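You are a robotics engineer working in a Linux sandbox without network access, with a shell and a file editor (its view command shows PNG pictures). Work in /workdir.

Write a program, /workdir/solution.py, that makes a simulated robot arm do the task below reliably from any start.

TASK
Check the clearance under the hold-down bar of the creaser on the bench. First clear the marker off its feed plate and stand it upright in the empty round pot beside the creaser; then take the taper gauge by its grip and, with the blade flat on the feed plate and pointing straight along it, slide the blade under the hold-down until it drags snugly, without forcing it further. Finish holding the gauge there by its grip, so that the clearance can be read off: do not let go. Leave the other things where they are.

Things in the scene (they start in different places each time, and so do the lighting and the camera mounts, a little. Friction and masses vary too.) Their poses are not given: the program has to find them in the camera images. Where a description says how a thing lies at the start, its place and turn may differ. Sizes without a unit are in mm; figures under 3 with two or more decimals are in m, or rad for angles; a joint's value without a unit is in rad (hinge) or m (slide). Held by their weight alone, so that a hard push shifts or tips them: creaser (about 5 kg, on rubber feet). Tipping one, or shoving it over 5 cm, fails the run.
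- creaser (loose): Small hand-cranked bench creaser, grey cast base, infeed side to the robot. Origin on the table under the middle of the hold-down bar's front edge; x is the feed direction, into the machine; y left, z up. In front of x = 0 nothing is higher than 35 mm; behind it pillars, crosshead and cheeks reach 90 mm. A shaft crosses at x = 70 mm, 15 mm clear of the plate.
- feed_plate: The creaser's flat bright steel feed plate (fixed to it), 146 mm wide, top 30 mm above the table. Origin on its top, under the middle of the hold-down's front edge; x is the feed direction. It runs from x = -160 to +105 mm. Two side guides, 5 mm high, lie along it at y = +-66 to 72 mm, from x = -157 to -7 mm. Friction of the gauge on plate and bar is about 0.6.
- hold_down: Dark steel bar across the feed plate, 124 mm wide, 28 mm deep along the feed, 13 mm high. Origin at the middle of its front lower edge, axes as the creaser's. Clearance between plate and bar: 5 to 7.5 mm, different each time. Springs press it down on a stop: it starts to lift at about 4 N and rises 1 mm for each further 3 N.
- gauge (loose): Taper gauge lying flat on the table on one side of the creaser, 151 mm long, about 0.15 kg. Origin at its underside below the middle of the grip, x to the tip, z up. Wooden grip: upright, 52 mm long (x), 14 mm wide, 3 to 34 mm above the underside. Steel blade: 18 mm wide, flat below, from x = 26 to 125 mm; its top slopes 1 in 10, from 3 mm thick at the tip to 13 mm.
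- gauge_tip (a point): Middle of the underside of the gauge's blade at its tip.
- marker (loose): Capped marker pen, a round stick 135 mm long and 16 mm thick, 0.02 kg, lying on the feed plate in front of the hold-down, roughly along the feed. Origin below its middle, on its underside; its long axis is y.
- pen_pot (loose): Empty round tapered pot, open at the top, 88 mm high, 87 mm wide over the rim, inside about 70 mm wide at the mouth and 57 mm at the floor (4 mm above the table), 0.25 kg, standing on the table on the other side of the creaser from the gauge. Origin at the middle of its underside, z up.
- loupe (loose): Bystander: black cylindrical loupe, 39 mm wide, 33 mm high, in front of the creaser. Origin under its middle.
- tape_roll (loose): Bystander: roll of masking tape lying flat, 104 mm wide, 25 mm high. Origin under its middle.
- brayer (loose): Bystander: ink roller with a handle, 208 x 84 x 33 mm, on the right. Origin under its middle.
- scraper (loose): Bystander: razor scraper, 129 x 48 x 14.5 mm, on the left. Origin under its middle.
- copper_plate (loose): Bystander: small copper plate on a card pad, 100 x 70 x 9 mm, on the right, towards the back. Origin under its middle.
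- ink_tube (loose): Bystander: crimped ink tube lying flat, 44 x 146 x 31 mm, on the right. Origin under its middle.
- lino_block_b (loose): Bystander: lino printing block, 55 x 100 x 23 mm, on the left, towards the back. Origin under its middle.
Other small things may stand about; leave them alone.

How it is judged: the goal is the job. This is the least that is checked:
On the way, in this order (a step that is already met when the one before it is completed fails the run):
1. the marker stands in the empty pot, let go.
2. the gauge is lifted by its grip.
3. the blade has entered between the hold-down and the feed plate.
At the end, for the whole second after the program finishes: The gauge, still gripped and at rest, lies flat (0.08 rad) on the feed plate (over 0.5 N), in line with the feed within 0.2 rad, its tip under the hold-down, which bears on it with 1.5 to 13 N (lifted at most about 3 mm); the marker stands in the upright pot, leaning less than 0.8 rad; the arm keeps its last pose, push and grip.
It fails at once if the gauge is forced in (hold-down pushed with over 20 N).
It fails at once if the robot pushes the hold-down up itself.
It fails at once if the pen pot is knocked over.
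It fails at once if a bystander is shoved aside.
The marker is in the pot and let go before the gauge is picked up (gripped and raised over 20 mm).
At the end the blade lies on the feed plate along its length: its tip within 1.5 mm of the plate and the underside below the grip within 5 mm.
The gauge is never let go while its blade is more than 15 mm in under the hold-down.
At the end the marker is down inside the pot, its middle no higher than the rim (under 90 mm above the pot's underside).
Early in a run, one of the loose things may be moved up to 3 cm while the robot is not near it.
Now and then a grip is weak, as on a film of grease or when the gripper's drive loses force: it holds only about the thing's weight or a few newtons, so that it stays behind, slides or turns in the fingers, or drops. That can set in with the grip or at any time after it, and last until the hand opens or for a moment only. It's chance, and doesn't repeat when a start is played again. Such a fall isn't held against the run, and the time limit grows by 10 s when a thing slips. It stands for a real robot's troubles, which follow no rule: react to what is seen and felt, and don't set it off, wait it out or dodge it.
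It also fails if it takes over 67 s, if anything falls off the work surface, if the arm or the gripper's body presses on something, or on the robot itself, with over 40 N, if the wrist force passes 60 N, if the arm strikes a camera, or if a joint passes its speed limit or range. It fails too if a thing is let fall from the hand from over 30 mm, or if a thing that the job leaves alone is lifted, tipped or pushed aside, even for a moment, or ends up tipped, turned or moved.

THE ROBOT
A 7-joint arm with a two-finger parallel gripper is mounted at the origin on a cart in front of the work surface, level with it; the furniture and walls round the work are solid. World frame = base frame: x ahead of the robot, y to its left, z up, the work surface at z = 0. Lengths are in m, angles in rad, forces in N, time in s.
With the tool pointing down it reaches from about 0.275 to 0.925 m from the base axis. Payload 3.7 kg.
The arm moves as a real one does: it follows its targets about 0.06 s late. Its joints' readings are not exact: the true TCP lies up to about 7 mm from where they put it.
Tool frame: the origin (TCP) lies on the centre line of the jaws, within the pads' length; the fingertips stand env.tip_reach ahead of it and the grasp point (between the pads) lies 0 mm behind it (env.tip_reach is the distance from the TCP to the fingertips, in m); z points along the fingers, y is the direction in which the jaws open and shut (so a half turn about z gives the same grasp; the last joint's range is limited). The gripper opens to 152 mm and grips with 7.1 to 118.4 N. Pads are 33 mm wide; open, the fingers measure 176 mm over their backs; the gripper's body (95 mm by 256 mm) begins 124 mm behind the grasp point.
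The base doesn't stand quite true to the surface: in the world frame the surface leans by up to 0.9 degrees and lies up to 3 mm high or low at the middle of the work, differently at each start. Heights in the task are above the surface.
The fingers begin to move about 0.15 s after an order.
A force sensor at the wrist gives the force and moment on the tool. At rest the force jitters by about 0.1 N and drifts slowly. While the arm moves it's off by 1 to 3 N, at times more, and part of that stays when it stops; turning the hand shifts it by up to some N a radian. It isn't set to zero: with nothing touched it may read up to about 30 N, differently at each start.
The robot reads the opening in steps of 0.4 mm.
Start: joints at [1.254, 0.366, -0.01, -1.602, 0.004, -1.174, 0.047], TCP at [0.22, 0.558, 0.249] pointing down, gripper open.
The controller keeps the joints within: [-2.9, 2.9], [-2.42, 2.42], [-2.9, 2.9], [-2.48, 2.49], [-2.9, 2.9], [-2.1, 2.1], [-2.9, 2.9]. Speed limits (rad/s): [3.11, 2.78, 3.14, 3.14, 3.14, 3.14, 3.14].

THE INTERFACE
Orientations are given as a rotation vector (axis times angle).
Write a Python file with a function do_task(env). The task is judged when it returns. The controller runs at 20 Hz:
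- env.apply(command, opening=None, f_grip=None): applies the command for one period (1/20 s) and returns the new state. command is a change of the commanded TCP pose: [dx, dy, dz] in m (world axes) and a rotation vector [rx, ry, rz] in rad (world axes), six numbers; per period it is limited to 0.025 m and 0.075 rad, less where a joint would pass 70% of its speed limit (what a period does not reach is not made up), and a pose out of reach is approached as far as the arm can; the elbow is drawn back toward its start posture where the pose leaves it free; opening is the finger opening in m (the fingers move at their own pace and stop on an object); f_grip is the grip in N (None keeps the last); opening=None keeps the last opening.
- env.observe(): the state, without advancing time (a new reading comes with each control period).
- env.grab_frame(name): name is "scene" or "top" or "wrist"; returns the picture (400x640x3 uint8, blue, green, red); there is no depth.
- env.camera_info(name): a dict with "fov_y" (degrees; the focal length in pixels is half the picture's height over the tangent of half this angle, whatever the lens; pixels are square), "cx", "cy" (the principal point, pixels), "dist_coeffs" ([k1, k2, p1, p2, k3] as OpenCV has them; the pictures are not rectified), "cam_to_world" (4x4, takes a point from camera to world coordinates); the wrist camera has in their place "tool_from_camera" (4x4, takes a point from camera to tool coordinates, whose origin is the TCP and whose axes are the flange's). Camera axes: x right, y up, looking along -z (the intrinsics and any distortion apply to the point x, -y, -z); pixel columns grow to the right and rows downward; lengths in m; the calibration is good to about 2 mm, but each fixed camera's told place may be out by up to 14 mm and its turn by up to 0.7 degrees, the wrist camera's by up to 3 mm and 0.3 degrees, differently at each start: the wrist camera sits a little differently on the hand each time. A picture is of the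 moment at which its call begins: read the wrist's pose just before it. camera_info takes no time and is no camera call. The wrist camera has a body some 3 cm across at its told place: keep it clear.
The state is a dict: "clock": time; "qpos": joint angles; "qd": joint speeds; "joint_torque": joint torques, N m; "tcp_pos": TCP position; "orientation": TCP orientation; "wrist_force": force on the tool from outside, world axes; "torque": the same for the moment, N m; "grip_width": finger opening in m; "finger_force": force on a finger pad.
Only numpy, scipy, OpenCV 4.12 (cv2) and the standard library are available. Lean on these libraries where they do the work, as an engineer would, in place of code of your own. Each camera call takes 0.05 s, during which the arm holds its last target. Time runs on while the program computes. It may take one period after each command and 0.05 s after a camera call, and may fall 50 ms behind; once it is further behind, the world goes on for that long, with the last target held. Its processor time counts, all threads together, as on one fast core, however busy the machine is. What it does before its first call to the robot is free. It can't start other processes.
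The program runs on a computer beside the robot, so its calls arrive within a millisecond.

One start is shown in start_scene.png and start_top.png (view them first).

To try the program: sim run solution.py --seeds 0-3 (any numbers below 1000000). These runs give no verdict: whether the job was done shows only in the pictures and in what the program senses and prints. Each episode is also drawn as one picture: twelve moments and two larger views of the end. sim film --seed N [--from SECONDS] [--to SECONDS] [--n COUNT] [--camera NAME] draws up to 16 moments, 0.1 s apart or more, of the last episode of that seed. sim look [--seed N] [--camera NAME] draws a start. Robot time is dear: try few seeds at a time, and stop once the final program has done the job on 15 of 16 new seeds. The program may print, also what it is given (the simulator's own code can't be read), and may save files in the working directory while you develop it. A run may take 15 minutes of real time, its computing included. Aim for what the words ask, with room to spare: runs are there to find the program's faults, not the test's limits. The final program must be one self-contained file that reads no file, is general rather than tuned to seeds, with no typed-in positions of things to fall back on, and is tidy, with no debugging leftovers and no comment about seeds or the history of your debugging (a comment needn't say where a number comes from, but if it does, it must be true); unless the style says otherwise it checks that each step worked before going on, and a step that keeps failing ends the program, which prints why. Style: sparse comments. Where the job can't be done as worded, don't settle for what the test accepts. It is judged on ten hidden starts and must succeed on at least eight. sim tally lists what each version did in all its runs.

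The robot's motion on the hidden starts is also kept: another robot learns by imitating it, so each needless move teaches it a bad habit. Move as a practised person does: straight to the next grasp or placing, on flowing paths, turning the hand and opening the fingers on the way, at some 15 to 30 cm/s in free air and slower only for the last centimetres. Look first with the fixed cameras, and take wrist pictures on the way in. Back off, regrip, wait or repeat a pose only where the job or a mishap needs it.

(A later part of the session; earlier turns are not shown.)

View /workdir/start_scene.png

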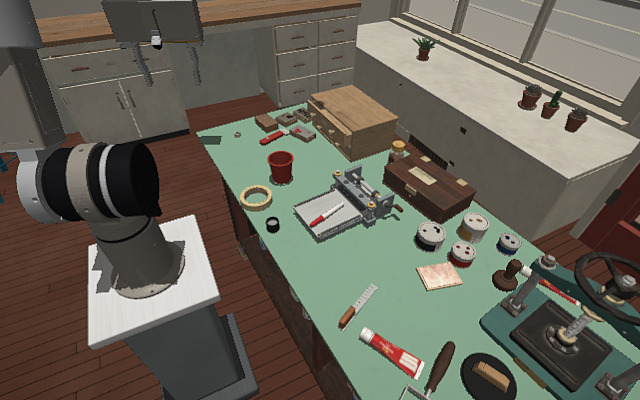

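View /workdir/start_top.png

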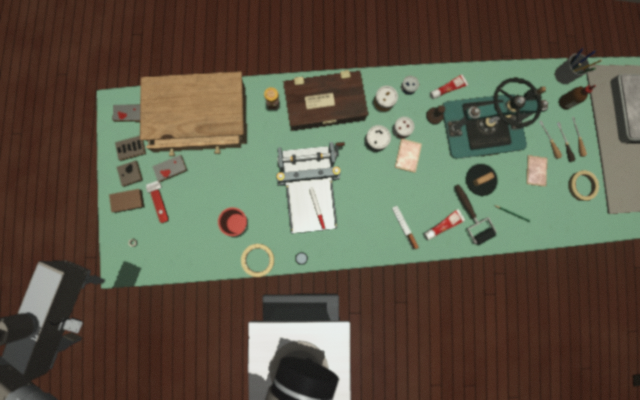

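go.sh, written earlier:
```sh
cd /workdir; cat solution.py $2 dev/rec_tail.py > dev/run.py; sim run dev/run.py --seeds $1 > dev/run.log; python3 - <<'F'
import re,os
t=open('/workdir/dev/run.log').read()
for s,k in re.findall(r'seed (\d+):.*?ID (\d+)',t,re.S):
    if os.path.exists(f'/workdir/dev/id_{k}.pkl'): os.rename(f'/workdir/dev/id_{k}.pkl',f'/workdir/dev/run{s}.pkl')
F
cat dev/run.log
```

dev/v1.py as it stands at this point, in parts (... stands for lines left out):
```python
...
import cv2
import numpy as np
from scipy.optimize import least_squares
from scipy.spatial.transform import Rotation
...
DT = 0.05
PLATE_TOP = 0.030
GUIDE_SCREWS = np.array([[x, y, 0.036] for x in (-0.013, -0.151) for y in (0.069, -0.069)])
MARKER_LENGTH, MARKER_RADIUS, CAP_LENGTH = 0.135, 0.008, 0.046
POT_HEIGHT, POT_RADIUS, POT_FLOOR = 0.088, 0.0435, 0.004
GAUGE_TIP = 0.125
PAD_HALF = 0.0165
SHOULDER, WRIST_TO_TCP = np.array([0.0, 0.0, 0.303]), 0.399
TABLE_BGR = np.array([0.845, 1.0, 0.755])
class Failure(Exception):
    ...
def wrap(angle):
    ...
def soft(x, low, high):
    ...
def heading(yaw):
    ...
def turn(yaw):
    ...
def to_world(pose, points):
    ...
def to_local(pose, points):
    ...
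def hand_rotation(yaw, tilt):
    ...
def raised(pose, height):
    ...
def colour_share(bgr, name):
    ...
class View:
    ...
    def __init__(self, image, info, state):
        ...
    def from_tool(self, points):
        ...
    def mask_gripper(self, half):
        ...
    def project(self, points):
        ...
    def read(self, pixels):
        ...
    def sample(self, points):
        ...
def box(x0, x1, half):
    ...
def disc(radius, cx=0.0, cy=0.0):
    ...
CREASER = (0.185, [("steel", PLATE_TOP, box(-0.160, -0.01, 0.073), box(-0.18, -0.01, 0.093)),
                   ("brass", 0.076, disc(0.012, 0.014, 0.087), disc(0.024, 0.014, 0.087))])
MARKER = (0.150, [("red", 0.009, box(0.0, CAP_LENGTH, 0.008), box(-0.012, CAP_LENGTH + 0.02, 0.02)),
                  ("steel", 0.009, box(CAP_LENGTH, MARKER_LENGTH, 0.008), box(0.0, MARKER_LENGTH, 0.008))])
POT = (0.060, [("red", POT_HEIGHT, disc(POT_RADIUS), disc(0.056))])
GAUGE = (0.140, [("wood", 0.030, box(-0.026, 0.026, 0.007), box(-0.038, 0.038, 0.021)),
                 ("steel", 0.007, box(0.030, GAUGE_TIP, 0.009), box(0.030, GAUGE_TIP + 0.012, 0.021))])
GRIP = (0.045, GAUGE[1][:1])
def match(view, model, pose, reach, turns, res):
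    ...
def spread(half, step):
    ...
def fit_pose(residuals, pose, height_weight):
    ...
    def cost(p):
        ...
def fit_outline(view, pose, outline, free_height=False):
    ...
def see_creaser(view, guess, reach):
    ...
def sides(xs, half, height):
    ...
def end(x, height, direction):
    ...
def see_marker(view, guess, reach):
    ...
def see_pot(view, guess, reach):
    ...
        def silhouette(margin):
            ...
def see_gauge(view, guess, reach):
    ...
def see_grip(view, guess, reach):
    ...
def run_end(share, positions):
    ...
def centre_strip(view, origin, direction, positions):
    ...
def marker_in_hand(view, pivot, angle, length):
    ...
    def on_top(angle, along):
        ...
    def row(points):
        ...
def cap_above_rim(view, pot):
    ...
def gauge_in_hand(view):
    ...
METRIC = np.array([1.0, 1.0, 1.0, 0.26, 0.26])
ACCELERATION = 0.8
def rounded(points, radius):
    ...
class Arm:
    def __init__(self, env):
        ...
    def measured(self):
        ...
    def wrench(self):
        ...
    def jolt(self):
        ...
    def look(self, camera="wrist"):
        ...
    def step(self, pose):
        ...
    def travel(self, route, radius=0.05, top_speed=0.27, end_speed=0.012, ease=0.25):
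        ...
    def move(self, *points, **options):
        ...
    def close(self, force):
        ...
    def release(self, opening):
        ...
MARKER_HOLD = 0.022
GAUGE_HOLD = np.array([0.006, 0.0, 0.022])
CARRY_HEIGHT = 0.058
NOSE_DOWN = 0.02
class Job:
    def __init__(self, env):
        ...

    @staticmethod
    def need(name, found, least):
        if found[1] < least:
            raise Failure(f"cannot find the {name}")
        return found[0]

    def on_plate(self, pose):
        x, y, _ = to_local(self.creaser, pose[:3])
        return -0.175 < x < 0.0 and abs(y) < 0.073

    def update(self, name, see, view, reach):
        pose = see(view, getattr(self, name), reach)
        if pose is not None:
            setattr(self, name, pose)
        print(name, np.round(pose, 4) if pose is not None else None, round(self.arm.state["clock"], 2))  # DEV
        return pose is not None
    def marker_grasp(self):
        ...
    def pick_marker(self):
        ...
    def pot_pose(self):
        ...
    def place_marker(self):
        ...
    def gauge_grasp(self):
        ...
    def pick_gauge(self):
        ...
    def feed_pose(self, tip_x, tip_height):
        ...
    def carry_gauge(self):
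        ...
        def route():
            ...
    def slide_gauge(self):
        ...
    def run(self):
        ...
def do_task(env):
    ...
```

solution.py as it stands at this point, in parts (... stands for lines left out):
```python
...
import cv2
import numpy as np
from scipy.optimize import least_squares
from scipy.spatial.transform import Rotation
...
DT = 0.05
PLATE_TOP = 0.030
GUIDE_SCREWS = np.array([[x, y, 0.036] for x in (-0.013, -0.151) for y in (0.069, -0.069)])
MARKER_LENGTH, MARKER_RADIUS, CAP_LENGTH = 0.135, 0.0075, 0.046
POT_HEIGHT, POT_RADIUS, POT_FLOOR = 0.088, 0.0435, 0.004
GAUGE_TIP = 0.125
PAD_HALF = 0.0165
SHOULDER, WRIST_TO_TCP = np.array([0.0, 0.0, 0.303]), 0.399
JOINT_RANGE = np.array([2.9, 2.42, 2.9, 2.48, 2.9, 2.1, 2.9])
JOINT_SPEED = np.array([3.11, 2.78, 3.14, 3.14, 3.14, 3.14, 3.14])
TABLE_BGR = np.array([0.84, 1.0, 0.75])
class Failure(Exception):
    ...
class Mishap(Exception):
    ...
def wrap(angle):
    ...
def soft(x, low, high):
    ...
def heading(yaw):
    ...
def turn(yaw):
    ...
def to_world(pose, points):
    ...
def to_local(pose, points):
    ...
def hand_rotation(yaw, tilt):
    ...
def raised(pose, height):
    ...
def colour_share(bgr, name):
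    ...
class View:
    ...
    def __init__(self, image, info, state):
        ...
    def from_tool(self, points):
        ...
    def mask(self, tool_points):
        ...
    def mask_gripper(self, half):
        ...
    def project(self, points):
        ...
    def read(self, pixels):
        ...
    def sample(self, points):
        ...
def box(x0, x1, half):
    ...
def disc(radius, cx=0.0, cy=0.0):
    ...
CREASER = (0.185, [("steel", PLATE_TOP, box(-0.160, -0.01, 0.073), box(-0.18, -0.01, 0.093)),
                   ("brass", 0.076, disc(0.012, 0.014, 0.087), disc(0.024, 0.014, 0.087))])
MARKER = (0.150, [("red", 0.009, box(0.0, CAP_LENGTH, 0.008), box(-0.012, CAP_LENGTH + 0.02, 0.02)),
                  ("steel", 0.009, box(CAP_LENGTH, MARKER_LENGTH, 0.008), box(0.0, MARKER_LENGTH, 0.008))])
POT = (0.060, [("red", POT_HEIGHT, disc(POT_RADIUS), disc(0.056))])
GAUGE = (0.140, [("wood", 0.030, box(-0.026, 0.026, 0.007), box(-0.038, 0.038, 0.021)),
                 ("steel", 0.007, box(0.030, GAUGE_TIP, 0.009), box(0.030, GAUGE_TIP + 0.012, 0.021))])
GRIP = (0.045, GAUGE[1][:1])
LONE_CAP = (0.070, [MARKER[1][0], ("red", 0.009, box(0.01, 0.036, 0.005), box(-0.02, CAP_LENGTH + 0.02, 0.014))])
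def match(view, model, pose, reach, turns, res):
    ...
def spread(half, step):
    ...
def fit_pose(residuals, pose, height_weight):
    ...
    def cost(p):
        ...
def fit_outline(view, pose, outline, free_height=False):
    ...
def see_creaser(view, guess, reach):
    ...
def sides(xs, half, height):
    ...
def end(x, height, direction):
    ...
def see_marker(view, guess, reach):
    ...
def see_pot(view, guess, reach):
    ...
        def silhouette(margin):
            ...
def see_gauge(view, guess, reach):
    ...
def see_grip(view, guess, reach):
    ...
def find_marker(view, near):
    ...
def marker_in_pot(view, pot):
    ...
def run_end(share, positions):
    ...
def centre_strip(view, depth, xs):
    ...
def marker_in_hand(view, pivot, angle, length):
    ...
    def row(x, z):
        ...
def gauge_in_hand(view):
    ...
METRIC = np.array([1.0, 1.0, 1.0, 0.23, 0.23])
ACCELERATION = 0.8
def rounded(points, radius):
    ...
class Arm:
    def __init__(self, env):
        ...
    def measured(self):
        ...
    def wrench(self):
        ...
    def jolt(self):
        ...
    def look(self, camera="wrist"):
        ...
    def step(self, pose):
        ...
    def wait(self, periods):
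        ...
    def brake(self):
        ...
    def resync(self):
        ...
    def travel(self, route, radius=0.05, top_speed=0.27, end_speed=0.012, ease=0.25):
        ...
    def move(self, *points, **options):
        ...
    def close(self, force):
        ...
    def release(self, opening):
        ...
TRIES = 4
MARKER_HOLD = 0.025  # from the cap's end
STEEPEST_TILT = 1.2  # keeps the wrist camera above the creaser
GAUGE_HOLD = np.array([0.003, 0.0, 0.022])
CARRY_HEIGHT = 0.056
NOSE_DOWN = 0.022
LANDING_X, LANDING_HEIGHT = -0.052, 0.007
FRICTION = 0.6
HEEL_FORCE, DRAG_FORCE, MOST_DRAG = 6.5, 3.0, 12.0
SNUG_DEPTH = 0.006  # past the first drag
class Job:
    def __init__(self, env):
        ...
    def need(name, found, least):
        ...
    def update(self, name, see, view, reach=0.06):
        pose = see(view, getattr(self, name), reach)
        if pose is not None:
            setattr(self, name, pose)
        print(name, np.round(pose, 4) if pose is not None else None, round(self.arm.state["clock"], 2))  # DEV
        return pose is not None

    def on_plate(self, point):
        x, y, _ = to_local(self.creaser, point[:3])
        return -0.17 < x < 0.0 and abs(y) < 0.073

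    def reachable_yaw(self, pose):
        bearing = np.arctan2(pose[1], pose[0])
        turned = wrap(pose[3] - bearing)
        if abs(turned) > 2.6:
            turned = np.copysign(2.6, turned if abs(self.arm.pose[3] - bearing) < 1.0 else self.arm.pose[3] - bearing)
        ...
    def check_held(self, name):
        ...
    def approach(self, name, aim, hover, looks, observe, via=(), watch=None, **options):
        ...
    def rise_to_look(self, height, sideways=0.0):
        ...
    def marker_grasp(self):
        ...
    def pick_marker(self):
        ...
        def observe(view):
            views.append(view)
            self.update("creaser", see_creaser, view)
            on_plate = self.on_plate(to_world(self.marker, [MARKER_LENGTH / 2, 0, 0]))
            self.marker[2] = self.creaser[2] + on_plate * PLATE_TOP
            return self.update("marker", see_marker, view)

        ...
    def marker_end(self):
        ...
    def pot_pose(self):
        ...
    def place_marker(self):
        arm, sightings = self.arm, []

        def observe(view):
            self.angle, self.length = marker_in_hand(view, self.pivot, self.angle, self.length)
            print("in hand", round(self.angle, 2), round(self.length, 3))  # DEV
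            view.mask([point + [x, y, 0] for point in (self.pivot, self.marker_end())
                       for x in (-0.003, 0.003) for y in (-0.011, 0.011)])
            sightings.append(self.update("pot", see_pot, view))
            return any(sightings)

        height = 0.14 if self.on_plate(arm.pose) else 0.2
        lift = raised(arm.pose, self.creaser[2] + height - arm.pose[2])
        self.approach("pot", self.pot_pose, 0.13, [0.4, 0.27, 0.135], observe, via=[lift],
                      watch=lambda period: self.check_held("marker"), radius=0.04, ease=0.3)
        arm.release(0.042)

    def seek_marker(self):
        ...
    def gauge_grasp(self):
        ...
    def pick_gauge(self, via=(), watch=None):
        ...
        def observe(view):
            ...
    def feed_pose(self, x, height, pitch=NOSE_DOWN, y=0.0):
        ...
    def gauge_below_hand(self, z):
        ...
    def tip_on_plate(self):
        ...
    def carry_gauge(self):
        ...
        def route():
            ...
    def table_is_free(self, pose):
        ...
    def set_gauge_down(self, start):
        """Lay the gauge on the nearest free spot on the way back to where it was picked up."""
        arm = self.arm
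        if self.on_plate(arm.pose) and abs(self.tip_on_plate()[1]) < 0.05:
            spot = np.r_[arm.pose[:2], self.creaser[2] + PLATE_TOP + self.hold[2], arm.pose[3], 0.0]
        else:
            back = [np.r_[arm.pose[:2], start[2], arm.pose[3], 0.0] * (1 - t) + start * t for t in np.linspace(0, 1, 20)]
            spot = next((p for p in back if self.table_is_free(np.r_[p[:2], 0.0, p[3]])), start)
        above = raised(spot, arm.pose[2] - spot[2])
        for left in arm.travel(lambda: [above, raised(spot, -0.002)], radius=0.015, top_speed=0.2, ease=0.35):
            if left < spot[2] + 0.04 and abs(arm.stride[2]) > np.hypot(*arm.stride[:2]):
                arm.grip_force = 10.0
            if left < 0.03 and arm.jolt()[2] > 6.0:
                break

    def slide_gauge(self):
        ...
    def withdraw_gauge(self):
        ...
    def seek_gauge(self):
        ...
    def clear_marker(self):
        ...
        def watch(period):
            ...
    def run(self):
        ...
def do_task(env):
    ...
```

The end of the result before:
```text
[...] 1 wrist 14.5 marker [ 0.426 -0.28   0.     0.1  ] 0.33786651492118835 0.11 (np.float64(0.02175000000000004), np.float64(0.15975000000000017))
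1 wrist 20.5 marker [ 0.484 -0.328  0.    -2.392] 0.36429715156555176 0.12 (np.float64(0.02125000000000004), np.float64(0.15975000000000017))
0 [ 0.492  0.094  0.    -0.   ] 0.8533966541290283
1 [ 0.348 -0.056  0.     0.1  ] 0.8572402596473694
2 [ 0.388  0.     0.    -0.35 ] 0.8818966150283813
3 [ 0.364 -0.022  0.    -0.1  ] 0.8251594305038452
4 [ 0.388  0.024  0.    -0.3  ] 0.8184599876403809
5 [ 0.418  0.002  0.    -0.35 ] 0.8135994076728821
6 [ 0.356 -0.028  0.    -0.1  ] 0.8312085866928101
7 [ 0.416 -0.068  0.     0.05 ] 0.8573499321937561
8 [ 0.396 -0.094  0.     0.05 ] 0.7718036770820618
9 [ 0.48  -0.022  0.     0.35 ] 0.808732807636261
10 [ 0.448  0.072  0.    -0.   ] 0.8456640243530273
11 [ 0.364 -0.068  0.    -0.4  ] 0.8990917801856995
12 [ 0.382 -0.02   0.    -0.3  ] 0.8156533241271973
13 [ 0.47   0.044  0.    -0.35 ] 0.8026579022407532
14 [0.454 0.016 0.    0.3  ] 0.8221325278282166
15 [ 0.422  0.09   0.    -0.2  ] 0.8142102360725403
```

```bash
cd /workdir; cat > dev/ed.py <<'E'
s=open('/workdir/solution.py').read()
def rep(a,b):
    global s
    assert s.count(a)==1,(s.count(a),a)
    s=s.replace(a,b)
def save(): open('/workdir/solution.py','w').write(s)
E
python3 - <<'E'
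exec(open('dev/ed.py').read())
rep('''    def on_plate(self, point):
        x, y, _ = to_local(self.creaser, point[:3])
        return -0.17 < x < 0.0 and abs(y) < 0.073
''','''    def on_plate(self, pose):
        """Whether the middle of the marker or the gauge, or of what the hand holds, is over the feed plate."""
        x, y, _ = to_local(self.creaser, to_world(pose, [0.055, 0, 0]))
        return -0.165 < x < 0.0 and abs(y) < 0.073
''')
rep('''            on_plate = self.on_plate(to_world(self.marker, [MARKER_LENGTH / 2, 0, 0]))
            self.marker[2] = self.creaser[2] + on_plate * PLATE_TOP
''','''            self.marker[2] = self.creaser[2] + self.on_plate(self.marker) * PLATE_TOP
''')
rep("height = 0.14 if self.on_plate(arm.pose) else 0.2","height = 0.14 if self.on_plate(self.marker) else 0.2")
rep("spot = np.r_[arm.pose[:2], self.creaser[2] + PLATE_TOP + self.hold[2], arm.pose[3], 0.0]","spot = self.feed_pose(-0.035, 0.0, 0.0)")
rep('''            if left < spot[2] + 0.04 and abs(arm.stride[2]) > np.hypot(*arm.stride[:2]):''','''            if -arm.stride[2] > np.hypot(*arm.stride[:2]):''')
save()
E
bash dev/go.sh 2-5 | grep -v '^    x '; awk '/^seed 2/,/^seed 4/' dev/run.log | grep '^    x ' | cut -c5-
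```

```text
seed 2: ran (21.88 s, 0.18 s of it while the program computed)
  peaks (forces smoothed over 0.04 s; joint_speed as a share of its limit): {'wrist_N': 12.95, 'joint_speed': 0.31}
  printed:
    creaser [ 0.5268 -0.0576 -0.0025 -0.163 ] 2.38
    marker [ 0.3694 -0.0079  0.0274 -0.3898] 2.38
    creaser [ 0.5263 -0.0543 -0.0047 -0.1636] 3.13
    marker [ 0.3692 -0.0035  0.0253 -0.3844] 3.13
    pot None 3.98
    width 0.01358 [ 0.0004  0.0003  0.0009 -0.0002  0.002 ]
    in hand 0.17 0.11
    pot [ 0.5651  0.4361  0.0018 -1.4983] 6.28
    in hand 0.17 0.11
    pot [ 0.5659  0.4412  0.0005 -1.5168] 6.83
    in hand 0.17 0.11
    pot [ 0.5671  0.4347  0.0052 -1.6943] 7.38
    gauge [ 0.4092 -0.2333 -0.0063 -0.3696] 11.73
    gauge [ 0.4097 -0.2335 -0.008  -0.3723] 12.33
    width 0.013968 seat (np.float64(0.02325000000000004), np.float64(0.12250000000000014)) [ 0.0027 -0.0006  0.0227]
    seat 0.02325000000000004 0.12250000000000014 0.0 False
    seat 0.02300000000000004 0.12250000000000014 0.0 False
    creaser [ 0.5268 -0.0513 -0.0028 -0.164 ] 14.53
    slip 0.0
    slip 0.0
    slip 0.0002500000000000002
    slip 0.0002500000000000002
    final [-9.8823 -0.2568  2.5273] 8.468809275757648
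    The gauge drags snugly with its tip 40 mm in.
    ID 388001
seed 3: ran (22.45 s, 0.15 s of it while the program computed)
  peaks (forces smoothed over 0.04 s; joint_speed as a share of its limit): {'wrist_N': 17.98, 'joint_speed': 0.28}
  printed:
    creaser [ 0.5309 -0.0132 -0.0033  0.0374] 2.25
    marker [ 0.3588 -0.0117  0.0266 -0.1256] 2.25
    creaser [ 0.5303 -0.0113 -0.0042  0.0375] 2.95
    marker [ 0.3578 -0.0107  0.0258 -0.0917] 2.95
    pot None 3.85
    width 0.012028 [0.0004 0.0004 0.0009 0.     0.002 ]
    in hand 0.13 0.111
    pot [ 0.5156  0.3171  0.0008 -1.4524] 6.0
    in hand 0.13 0.111
    pot [ 0.5153  0.3189 -0.0003 -1.4699] 6.5
    in hand 0.13 0.111
    pot [ 0.5124  0.3014  0.0094 -1.7976] 7.05
    redo True False [-0.0029 -0.0176  0.0097  0.0019  0.    ]
    in hand 0.13 0.111
    pot [ 0.5136  0.3081  0.0066 -1.7675] 7.6
    gauge [ 0.4389 -0.2863 -0.0062 -0.2258] 11.75
    gauge [ 0.4387 -0.2867 -0.006  -0.2176] 12.35
    width 0.013968 seat (np.float64(0.024250000000000042), np.float64(0.12325000000000014)) [0.0024 0.0007 0.0227]
    seat 0.024250000000000042 0.12325000000000014 0.0 False
    seat 0.024500000000000043 0.12325000000000014 0.0 False
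    seat 0.024500000000000043 0.12325000000000014 0.0 False
    creaser [ 0.5314 -0.0102 -0.0026  0.0372] 14.8
    slip 0.005500000000000005
    slip 0.005750000000000005
    slip 0.005500000000000005
    slip 0.005500000000000005
    slip 0.005750000000000005
    final [-7.3039 -0.0744  2.4009] 6.501893535845582
    The gauge drags snugly with its tip 53 mm in.
    ID 385362
seed 4: ran (21.45 s, 0.2 s of it while the program computed)
  peaks (forces smoothed over 0.04 s; joint_speed as a share of its limit): {'wrist_N': 16.03, 'joint_speed': 0.32}
  printed:
    creaser [ 0.5544 -0.0102 -0.     -0.1535] 2.25
    marker [ 0.3928  0.0145  0.0299 -0.2349] 2.25
    creaser [ 0.5534 -0.0094 -0.0019 -0.1554] 2.95
    marker [ 0.3913  0.0145  0.0281 -0.1887] 2.95
    pot None 3.85
    width 0.013968 [ 0.0004  0.0004  0.001  -0.0001  0.002 ]
    in hand 0.22 0.11
    pot [ 0.4855  0.3842 -0.0018 -1.2991] 5.85
    in hand 0.22 0.11
    pot [ 0.4858  0.3886 -0.0032 -1.2787] 6.4
    in hand 0.22 0.11
    pot [ 0.4876  0.3856  0.0005 -1.4583] 6.95
    gauge [ 0.419  -0.2842  0.0001 -0.4495] 11.1
    gauge [ 0.4186 -0.2834 -0.0025 -0.4711] 11.75
    width 0.013968 seat (np.float64(0.02325000000000004), np.float64(0.12275000000000014)) [0.003 0.    0.023]
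    seat 0.02350000000000004 0.12275000000000014 0.0 False
    seat 0.02325000000000004 0.12275000000000014 0.0 False
    seat 0.02325000000000004 0.12275000000000014 0.0 False
    creaser [ 0.553  -0.0072 -0.0017 -0.162 ] 14.3
    slip -0.0002500000000000002
    slip 0.0
    slip -0.0002500000000000002
    slip -0.0002500000000000002
    final [-6.0005 -0.2709 -0.5672] 6.555550512474188
    The gauge drags snugly with its tip 48 mm in.
    ID 414132
seed 5: ran (20.41 s, 0.21 s of it while the program computed)
  peaks (forces smoothed over 0.04 s; joint_speed as a share of its limit): {'wrist_N': 17.45, 'joint_speed': 0.33}
  printed:
    creaser [ 0.5838 -0.0269 -0.0043 -0.0846] 2.36
    marker [ 0.4137 -0.0033  0.0256 -0.3065] 2.36
    creaser [ 0.5831 -0.025  -0.0064 -0.0939] 3.11
    marker [ 0.413  -0.0005  0.0235 -0.3082] 3.11
    pot None 3.96
    width 0.014356 [0.0004 0.0003 0.001  0.0001 0.002 ]
    in hand 0.22 0.11
    pot [ 0.5375  0.3125 -0.0052 -1.3275] 5.91
    in hand 0.22 0.11
    pot [ 0.5328  0.3374 -0.0106 -1.7392] 6.46
    in hand 0.22 0.11
    pot [ 0.5388  0.3314 -0.0106 -1.6313] 7.01
    touch 0.004188291451213022
    gauge [ 0.4717 -0.2524  0.0002 -0.3805] 10.91
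    gauge [ 0.4689 -0.2517 -0.0085 -0.3916] 11.51
    width 0.013968 seat (np.float64(0.02325000000000004), np.float64(0.12250000000000014)) [0.0026 0.0005 0.0229]
    seat 0.02350000000000004 0.12250000000000014 0.0 False
    seat 0.02350000000000004 0.12250000000000014 0.0 False
    seat 0.02350000000000004 0.12250000000000014 0.0 False
    creaser [ 0.5838 -0.0227 -0.0047 -0.0853] 13.91
    slip -0.0010000000000000009
    slip -0.0007500000000000007
    slip -0.0007500000000000007
    final [-7.1543  0.3994  1.9229] 5.798308422829168
    The gauge drags snugly with its tip 33 mm in.
    ID 379543
seed 2 drawn, picture: /workdir/pics/film_24_2.png
seed 3 drawn, picture: /workdir/pics/film_24_3.png
seed 4 drawn, picture: /workdir/pics/film_24_4.png
seed 5 drawn, picture: /workdir/pics/film_24_5.png
4 run
x -52.0 tip -54.9 h 7.0 0.3 p 0.022 [0. 0. 0.] -0.0 False
x -50.8 tip -53.2 h 6.6 0.2 p 0.022 [-0.4  0.5  0.3] -0.1 False
x -49.6 tip -51.8 h 6.1 0.5 p 0.022 [-0.4  0.   0.2] 0.0 False
x -48.4 tip -50.4 h 5.7 0.8 p 0.022 [ 0.1 -0.1  0.6] -0.5 False
x -47.2 tip -48.9 h 5.2 1.0 p 0.022 [ 0.  -0.2  0.7] -0.5 False
x -46.0 tip -47.4 h 4.8 1.2 p 0.022 [-0.1 -0.1  0.3] -0.4 False
x -44.8 tip -46.0 h 4.3 1.2 p 0.022 [-0.1 -0.   0. ] -0.1 False
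x -43.6 tip -44.8 h 3.9 1.2 p 0.022 [ 0.1  0.1 -0.1] -0.0 False
x -42.4 tip -43.5 h 3.4 1.2 p 0.022 [ 0.3  0.2 -0. ] -0.2 False
x -41.2 tip -42.3 h 3.0 1.2 p 0.022 [ 0.2 -0.4 -0.2] -0.2 False
x -40.0 tip -41.1 h 2.5 1.2 p 0.022 [ 0.1 -0.6 -0. ] -0.0 False
x -38.8 tip -39.9 h 2.1 1.2 p 0.022 [-0.3  0.  -0. ] -0.0 False
x -37.6 tip -38.7 h 1.6 1.1 p 0.022 [-0.4 -0.1 -0.5] 0.3 False
x -36.4 tip -37.5 h 1.2 1.1 p 0.022 [-0.1 -0.2 -0.3] 0.3 False
x -35.2 tip -36.2 h 0.7 1.1 p 0.022 [ 0.5 -0.5 -0. ] -0.4 False
x -34.0 tip -35.0 h 0.3 1.2 p 0.022 [ 0.4 -0.2 -0.4] -0.4 False
x -32.8 tip -33.8 h -0.2 1.2 p 0.022 [ 0.3 -0.  -0. ] -0.2 False
x -31.6 tip -32.6 h -0.4 0.9 p 0.022 [-0.1 -0.4 -0.1] -0.2 False
x -30.4 tip -31.3 h -0.6 0.8 p 0.022 [-0.  -0.2 -0.5] 0.2 False
x -29.2 tip -29.9 h -0.8 0.8 p 0.022 [ 0.1 -0.5 -0.3] 0.1 False
x -28.0 tip -28.4 h -1.0 0.8 p 0.022 [ 0.  -0.5 -0.3] 0.0 False
x -26.8 tip -26.9 h -1.2 0.9 p 0.022 [ 0.1 -0.3 -0.3] 0.0 False
x -25.6 tip -25.4 h -1.4 0.9 p 0.022 [-0.5  0.1 -0.3] 0.0 False
x -24.4 tip -24.0 h -1.6 0.9 p 0.022 [-0.5 -0.3 -0.7] 0.5 False
x -23.2 tip -22.5 h -1.8 0.9 p 0.022 [-0.2 -0.7 -0.2] 0.2 False
x -22.0 tip -21.1 h -2.0 0.9 p 0.022 [-0.4 -0.7 -0.6] 0.1 False
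x -20.8 tip -19.8 h -2.2 0.9 p 0.022 [ 0.6 -0.2 -0.2] -0.6 False
x -19.6 tip -19.1 h -2.4 0.9 p 0.022 [-0.2 -0.6 -0.1] -0.6 False
x -18.4 tip -18.3 h -2.6 0.9 p 0.022 [-0.3 -0.7 -0. ] 0.1 False
x -17.2 tip -17.4 h -2.8 0.9 p 0.022 [-0.  -0.3 -0.8] 0.0 False
x -16.0 tip -16.4 h -3.0 0.9 p 0.022 [ 0.1 -0.4  0.1] -0.4 False
x -14.8 tip -15.4 h -3.2 0.9 p 0.022 [-1.5  0.4  2.2] -0.4 False
x -13.6 tip -14.5 h -3.4 0.9 p 0.022 [-1.9 -0.2  1.9] -0.0 False
x -12.4 tip -13.4 h -3.6 0.9 p 0.022 [-2.2 -0.7  2.1] 0.4 False
x -11.2 tip -12.2 h -3.8 0.9 p 0.022 [-1.5  0.2  2.1] -0.0 False
x -10.0 tip -11.0 h -4.0 0.9 p 0.022 [-1.6 -0.2  2.4] -0.1 False
x -9.8 tip -9.8 h -4.2 0.9 p 0.022 [-1.1  0.3  2.3] -0.5 False
x -9.6 tip -9.3 h -4.4 0.9 p 0.022 [-1.3  0.3  2.2] -0.5 False
x -9.5 tip -9.3 h -4.6 0.8 p 0.022 [-1. -0.  2.] -0.4 False
x -9.3 tip -9.3 h -4.8 0.9 p 0.022 [-0.9 -0.   1.9] -0.5 False
x -9.1 tip -9.4 h -5.0 0.9 p 0.022 [-1.1 -0.1  2.1] -0.4 False
x -8.9 tip -9.4 h -5.2 1.0 p 0.022 [-1.4 -0.3  2.3] -0.2 False
x -8.7 tip -9.4 h -5.4 1.0 p 0.022 [-1.8 -0.4  2.4] -0.1 False
x -8.6 tip -9.4 h -5.6 1.0 p 0.022 [-1.8 -0.3  2.1] 0.2 False
x -8.4 tip -9.4 h -5.8 1.0 p 0.022 [-1.9 -0.3  2.4] 0.3 False
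x -8.2 tip -9.3 h -6.0 1.0 p 0.022 [-4.2  0.  10.7] -2.4 False
x -7.0 tip -9.3 h -6.0 0.3 p 0.027 [-7.8  1.  12.9] -2.2 True
x -5.8 tip -8.1 h -6.0 0.3 p 0.030 [-1.5 -0.5  0. ] 0.0 True
x -4.6 tip -5.2 h -6.0 0.8 p 0.030 [ 0.5 -0.5  0.1] -0.6 True
x -3.4 tip -3.0 h -6.0 0.9 p 0.030 [0.8 0.1 0.2] -0.8 True
x -2.2 tip -1.9 h -6.0 0.7 p 0.030 [ 0.3 -0.7  0.1] -0.7 True
x -1.0 tip -1.3 h -6.0 0.6 p 0.030 [ 0.  -0.2 -0.2] -0.3 True
x 0.2 tip -0.6 h -6.0 0.5 p 0.030 [-0.6 -0.1  0.5] 0.1 True
x 1.4 tip 0.3 h -6.1 0.6 p 0.030 [-0.6 -0.1  1.2] -0.1 True
x 2.6 tip 1.4 h -6.1 0.6 p 0.030 [-0.4 -0.2  0.8] -0.1 True
x 3.8 tip 2.7 h -6.1 0.7 p 0.030 [-0.1  0.   0.3] -0.1 True
x 5.0 tip 4.0 h -6.1 0.7 p 0.030 [ 0.2 -0.2 -0.5] -0.1 True
x 6.2 tip 5.3 h -6.1 0.7 p 0.030 [ 0.5 -0.4 -0.3] -0.2 True
x 7.4 tip 6.9 h -6.1 0.6 p 0.030 [-0.2  0.2 -0.2] -0.2 True
x 8.6 tip 7.4 h -6.1 0.7 p 0.030 [-1.   0.3 -0.1] 0.4 True
x 9.8 tip 8.5 h -6.1 0.8 p 0.030 [-0.5  0.2 -0.1] 0.6 True
x 11.0 tip 9.9 h -6.1 0.8 p 0.030 [ 0.1 -0.  -0.5] 0.4 True
x 12.2 tip 11.3 h -6.1 0.8 p 0.030 [ 0.5 -0.2 -0.3] -0.3 True
x 13.4 tip 12.5 h -6.2 0.8 p 0.030 [ 0.4  0.1 -0.4] -0.3 True
x 14.6 tip 13.7 h -6.2 0.7 p 0.030 [ 0.3  0.3 -0.2] -0.0 True
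x 15.8 tip 14.8 h -6.2 0.7 p 0.030 [0.1 0.  0. ] -0.1 True
x 17.0 tip 15.9 h -6.2 0.7 p 0.030 [-0.2 -0.1 -0. ] -0.1 True
x 18.2 tip 17.1 h -6.2 0.7 p 0.030 [-0.5  0.   0.5] 0.3 True
x 19.4 tip 18.3 h -6.2 0.7 p 0.030 [-0.7  0.2  0. ] 0.3 True
x 20.6 tip 19.5 h -6.2 0.7 p 0.030 [-0.7 -0.1  0. ] 0.8 True
x 21.8 tip 20.8 h -6.2 0.7 p 0.030 [-0.4 -0.4 -0.1] 0.6 True
x 23.0 tip 22.0 h -6.2 0.7 p 0.030 [-0.1 -0.3  0.1] 0.2 True
x 24.2 tip 23.7 h -6.2 0.6 p 0.030 [-0.7 -0.3  0.7] 0.2 True
x 25.4 tip 24.1 h -6.3 0.7 p 0.030 [-1.8 -0.2  1.4] 0.4 True
x 26.6 tip 25.2 h -6.3 0.8 p 0.030 [-1.  -0.3  0.6] 0.7 True
x 27.8 tip 26.7 h -6.3 0.8 p 0.030 [ 0.3 -0.  -0.9] 0.4 True
x 29.0 tip 28.2 h -6.3 0.8 p 0.030 [-0.   0.  -0.8] 0.4 True
x 30.2 tip 29.4 h -6.3 0.8 p 0.030 [-0.1 -0.1 -0.7] 0.6 True
x 31.4 tip 30.5 h -6.3 0.7 p 0.030 [-0.3 -0.1 -0.1] 0.4 True
x 32.6 tip 31.3 h -6.3 0.7 p 0.030 [-2.5 -0.   1.3] 0.4 True
x 33.8 tip 31.9 h -6.3 0.6 p 0.030 [-3.8 -0.1  2.2] 1.8 True
x 35.0 tip 32.5 h -6.3 0.6 p 0.030 [-5.4 -0.5  2.2] 2.6 True
x 36.2 tip 33.1 h -6.3 0.5 p 0.030 [-6.8 -0.3  2.5] 4.1 True
x 36.9 tip 33.6 h -6.4 0.4 p 0.030 [-7.8  0.   2.5] 5.4 True
x 37.6 tip 34.0 h -6.4 0.2 p 0.030 [-8.4  0.   3.3] 6.4 True
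x 38.3 tip 34.1 h -6.4 0.2 p 0.030 [-10.5   0.4   7.3] 6.2 True
x 39.0 tip 34.2 h -6.4 -0.1 p 0.033 [-10.    0.4   3. ] 6.2 True
x 39.7 tip 35.2 h -6.4 0.1 p 0.033 [-7.2 -0.1  0.1] 7.3 True
x 40.4 tip 36.7 h -6.4 0.2 p 0.033 [-6.  -0.1 -1.7] 7.1 True
x 41.1 tip 37.5 h -6.4 0.2 p 0.033 [-6.9  0.  -1.6] 7.1 True
x 41.8 tip 37.8 h -6.4 0.1 p 0.033 [-8.5  0.3  0.4] 7.9 True
x 42.5 tip 38.0 h -6.4 0.1 p 0.033 [-9.9  0.5  2. ] 8.4 True
x 43.2 tip 38.6 h -6.4 0.0 p 0.033 [-10.1   0.2   1.7] 8.8 True
x 43.9 tip 38.9 h -6.4 0.1 p 0.033 [-10.   -0.1   2. ] 8.9 True
x 44.6 tip 39.5 h -6.5 0.1 p 0.033 [-10.   -0.2   1.4] 8.9 True
x -52.0 tip -55.3 h 7.0 0.1 p 0.022 [0. 0. 0.] -0.0 False
x -50.8 tip -53.7 h 6.6 0.1 p 0.022 [-0.5  0.1  0. ] -0.2 False
x -49.6 tip -52.4 h 6.1 0.4 p 0.022 [-0.8  0.   0.1] 0.0 False
x -48.4 tip -50.9 h 5.7 0.8 p 0.022 [-0.4 -0.   0.3] -0.1 False
x -47.2 tip -49.5 h 5.2 1.0 p 0.022 [-0.  -0.1  0.9] -0.7 False
x -46.0 tip -47.7 h 4.8 1.1 p 0.022 [ 0.4 -0.4  0.1] -0.6 False
x -44.8 tip -46.1 h 4.3 1.2 p 0.022 [ 0.  -0.2 -0.2] -0.6 False
x -43.6 tip -44.8 h 3.9 1.2 p 0.022 [ 0.   0.1 -0.3] -0.0 False
x -42.4 tip -43.6 h 3.4 1.2 p 0.022 [-0.6 -0.2  2.3] -0.9 False
x -41.2 tip -42.5 h 3.2 0.9 p 0.022 [-0.8  0.1  2.4] -0.8 False
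x -40.0 tip -41.2 h 3.0 0.8 p 0.022 [-0.8  0.1  2.6] -0.7 False
x -38.8 tip -39.8 h 2.8 0.8 p 0.022 [-0.9 -0.2  2.7] -0.5 False
x -37.6 tip -38.3 h 2.6 0.8 p 0.022 [-0.8 -0.1  2. ] -0.3 False
x -36.4 tip -36.8 h 2.4 0.9 p 0.022 [-1.4 -0.4  2.2] -0.2 False
x -35.2 tip -35.3 h 2.2 0.9 p 0.022 [-0.9  0.1  2.2] 0.0 False
x -34.0 tip -33.8 h 2.0 0.9 p 0.022 [-1.1 -0.1  2.2] 0.0 False
x -32.8 tip -33.3 h 1.8 0.9 p 0.022 [-8.1  0.9 20.1] -3.5 False
x -31.6 tip -33.1 h 1.8 0.2 p 0.027 [-9.2  1.7 15.1] -3.5 True
x -30.4 tip -31.1 h 1.8 0.1 p 0.030 [-1.2 -0.2  0.7] 0.5 True
x -29.2 tip -27.8 h 1.8 0.6 p 0.030 [ 1.3 -0.7  1. ] -1.5 True
x -28.0 tip -25.9 h 1.8 0.8 p 0.030 [ 1.7 -0.3 -0. ] -1.5 True
x -26.8 tip -25.3 h 1.8 0.7 p 0.030 [ 0.7  0.1 -0.4] -1.2 True
x -25.6 tip -25.0 h 1.8 0.6 p 0.030 [ 0.2  0.  -0.4] 0.0 True
x -24.4 tip -24.4 h 1.8 0.6 p 0.030 [-0.4  0.3  0.7] 0.4 True
x -23.2 tip -23.5 h 1.7 0.7 p 0.030 [-0.7  0.4  1.6] 0.1 True
x -22.0 tip -22.5 h 1.7 0.7 p 0.030 [-0.4  0.   1.5] -0.1 True
x -20.8 tip -21.4 h 1.7 0.7 p 0.030 [-0.4  0.3  1.8] -0.3 True
x -19.6 tip -20.3 h 1.7 0.8 p 0.030 [-0.3  0.3  1.9] -0.4 True
x -18.4 tip -19.1 h 1.7 0.8 p 0.030 [-0.4  0.3  1.8] -0.3 True
x -17.2 tip -18.0 h 1.7 0.8 p 0.030 [-0.5  0.3  2.2] -0.3 True
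x -16.0 tip -16.9 h 1.7 0.7 p 0.030 [-0.7 -0.3  1.8] -0.3 True
x -14.8 tip -15.7 h 1.7 0.7 p 0.030 [-0.6 -0.2  1.9] -0.1 True
x -13.6 tip -14.5 h 1.7 0.7 p 0.030 [-0.6 -0.2  2.2] -0.1 True
x -12.4 tip -13.3 h 1.6 0.7 p 0.030 [-1.  -0.1  1.7] -0.1 True
x -11.2 tip -12.1 h 1.6 0.7 p 0.030 [-0.8 -0.1  1.8] 0.1 True
x -10.0 tip -10.9 h 1.6 0.7 p 0.030 [-0.9 -0.1  1.8] 0.1 True
x -8.8 tip -9.7 h 1.6 0.7 p 0.030 [-1.  -0.2  2. ] 0.2 True
x -7.6 tip -8.5 h 1.6 0.7 p 0.030 [-0.8  0.3  2.3] -0.1 True
x -6.4 tip -7.3 h 1.6 0.7 p 0.030 [-0.5 -0.2  2.1] -0.2 True
x -5.2 tip -6.1 h 1.6 0.7 p 0.030 [-0.1  0.2  2.4] -0.7 True
x -4.0 tip -4.9 h 1.6 0.7 p 0.030 [-0.5 -0.3  2.4] -0.6 True
x -2.8 tip -3.7 h 1.6 0.7 p 0.030 [-0.7  0.1  2.5] -0.3 True
x -1.6 tip -2.6 h 1.6 0.7 p 0.030 [-1.1  0.7  2.4] -0.3 True
x -0.4 tip -1.4 h 1.5 0.7 p 0.030 [-1.3 -0.1  2.2] 0.2 True
x 0.8 tip -0.1 h 1.5 0.7 p 0.030 [-1.   0.1  2.2] 0.1 True
x 2.0 tip 1.0 h 1.5 0.7 p 0.030 [-0.5 -0.   2.3] -0.3 True
x 3.2 tip 2.2 h 1.5 0.7 p 0.030 [-1.1 -0.2  2.3] -0.5 True
x 4.4 tip 3.4 h 1.5 0.7 p 0.030 [-1.5 -0.   2.2] 0.1 True
x 5.6 tip 4.6 h 1.5 0.7 p 0.030 [-0.6 -0.7  2.7] -0.6 True
x 6.8 tip 0.8 h 1.5 0.6 p 0.030 [-0.9 -0.3  2.6] -0.3 True
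x 8.0 tip 1.2 h 1.5 0.7 p 0.030 [-1.2  0.3  2.5] -0.1 True
x 9.2 tip 2.4 h 1.5 0.8 p 0.030 [-0.5  0.3  1.9] 0.0 True
x 10.4 tip 4.0 h 1.5 0.8 p 0.030 [-0.2 -0.1  0.9] 0.0 True
x 11.6 tip 5.4 h 1.4 0.8 p 0.030 [0.2 0.2 0.8] -0.0 True
x 12.8 tip 6.6 h 1.4 0.8 p 0.030 [ 0.1 -0.   1.6] -0.4 True
x 14.0 tip 7.5 h 1.4 0.7 p 0.030 [-1.4  0.1  4.3] -0.6 True
x 15.2 tip 8.0 h 1.4 0.7 p 0.030 [-4.1  0.3  8.1] -0.6 True
x 16.4 tip 8.5 h 1.4 0.4 p 0.033 [-3.6  0.4  3.7] -0.2 True
x 17.6 tip 10.4 h 1.4 0.6 p 0.033 [-0.5  0.7  0. ] 1.1 True
x 18.8 tip 12.8 h 1.4 0.7 p 0.033 [ 0.9  0.1 -0.3] -0.1 True
x 20.0 tip 14.4 h 1.4 0.7 p 0.033 [ 0.8  0.2 -0. ] -0.1 True
x 21.2 tip 15.3 h 1.4 0.7 p 0.033 [ 0.3 -0.1 -0.1] -0.1 True
x 22.4 tip 16.5 h 1.4 0.6 p 0.033 [-0.5  0.1  1. ] 0.4 True
x 23.6 tip 16.9 h 1.4 0.6 p 0.033 [-0.9  0.1  1.3] 0.5 True
x 24.8 tip 18.0 h 1.3 0.8 p 0.033 [-0.1  0.2  0.5] 0.5 True
x 26.0 tip 19.5 h 1.3 0.8 p 0.033 [ 0.4 -0.  -0.1] 0.3 True
x 27.2 tip 21.0 h 1.3 0.8 p 0.033 [ 0.8  0.1 -0.4] 0.1 True
x 28.4 tip 22.2 h 1.3 0.8 p 0.033 [ 0.6 -0.2 -0.1] 0.0 True
x 29.6 tip 23.3 h 1.3 0.7 p 0.033 [ 0.  -0.3  1.1] -0.1 True
x 30.8 tip 24.3 h 1.3 0.7 p 0.033 [-0.2  0.   1.5] -0.1 True
x 32.0 tip 25.4 h 1.3 0.7 p 0.033 [-0.9 -0.3  2. ] -0.1 True
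x 33.2 tip 26.6 h 1.3 0.7 p 0.033 [-0.6 -0.6  1.8] 0.1 True
x 34.4 tip 27.8 h 1.3 0.7 p 0.033 [-1.  -0.1  2.2] 0.1 True
x 35.6 tip 29.0 h 1.3 0.7 p 0.033 [-0.7 -0.5  2. ] 0.2 True
x 36.8 tip 30.2 h 1.2 0.7 p 0.033 [-0.7 -0.   3. ] -0.5 True
x 38.0 tip 31.2 h 1.2 0.8 p 0.033 [-2.3 -0.2  5.2] -0.5 True
x 39.2 tip 32.0 h 1.2 0.8 p 0.033 [-3.5  0.1  7.7] -0.5 True
x 40.4 tip 32.6 h 1.2 0.4 p 0.036 [-5.3  0.2  7.1] -0.5 True
x 41.6 tip 34.1 h 1.2 0.4 p 0.039 [ 0.2 -0.6  0.3] 0.2 True
x 42.8 tip 36.4 h 1.2 0.8 p 0.039 [ 1.4 -0.3  0.1] -0.8 True
x 44.0 tip 38.4 h 1.2 0.9 p 0.039 [1.1 0.3 0.4] -0.8 True
x 45.2 tip 39.6 h 1.2 0.8 p 0.039 [0.3 0.  0. ] -0.7 True
x 46.4 tip 40.4 h 1.2 0.7 p 0.039 [0.2 0.4 0.2] 0.3 True
x 47.6 tip 41.3 h 1.2 0.6 p 0.039 [-0.   0.2  0.4] 0.3 True
x 48.8 tip 42.3 h 1.2 0.7 p 0.039 [ 0.1 -0.3 -0. ] 0.5 True
x 50.0 tip 43.5 h 1.2 0.7 p 0.039 [-0.2 -0.4 -0.1] 0.5 True
x 51.2 tip 44.5 h 1.1 0.7 p 0.039 [-1.1 -0.1  0.1] 0.9 True
x 52.4 tip 45.0 h 1.1 0.7 p 0.039 [-3.1 -0.3  1.6] 1.7 True
x 53.6 tip 45.7 h 1.1 0.6 p 0.039 [-4.5  0.3  1.4] 2.8 True
x 54.8 tip 46.4 h 1.1 0.6 p 0.039 [-6.1  0.1  1.4] 4.3 True
x 55.5 tip 47.2 h 1.1 0.5 p 0.039 [-6.1 -0.1  1.4] 5.9 True
x 56.2 tip 47.9 h 1.1 0.4 p 0.039 [-6.4 -0.4  1.9] 5.8 True
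x 56.9 tip 48.3 h 1.1 0.4 p 0.039 [-7.3 -0.2  3.4] 5.8 True
x 57.6 tip 48.5 h 1.1 0.3 p 0.039 [-8.7 -0.8  5.9] 5.8 True
x 58.3 tip 48.9 h 1.1 0.4 p 0.039 [-7.5 -0.4  2.5] 5.8 True
x 59.0 tip 49.9 h 1.1 0.4 p 0.039 [-7.1 -0.4  1.1] 6.7 True
x 59.7 tip 50.8 h 1.0 0.4 p 0.039 [-7.3 -0.3  3.1] 6.1 True
x 60.4 tip 50.9 h 1.0 0.4 p 0.039 [-9.7 -0.6  7.1] 6.1 True
x 61.1 tip 51.1 h 1.0 0.1 p 0.042 [-9.3 -1.1  3.4] 6.1 True
x 61.8 tip 52.1 h 1.0 0.3 p 0.042 [-6.9 -0.3  0.7] 7.1 True
x 62.5 tip 53.4 h 1.0 0.3 p 0.042 [-6.  -0.   0.1] 6.6 True
```

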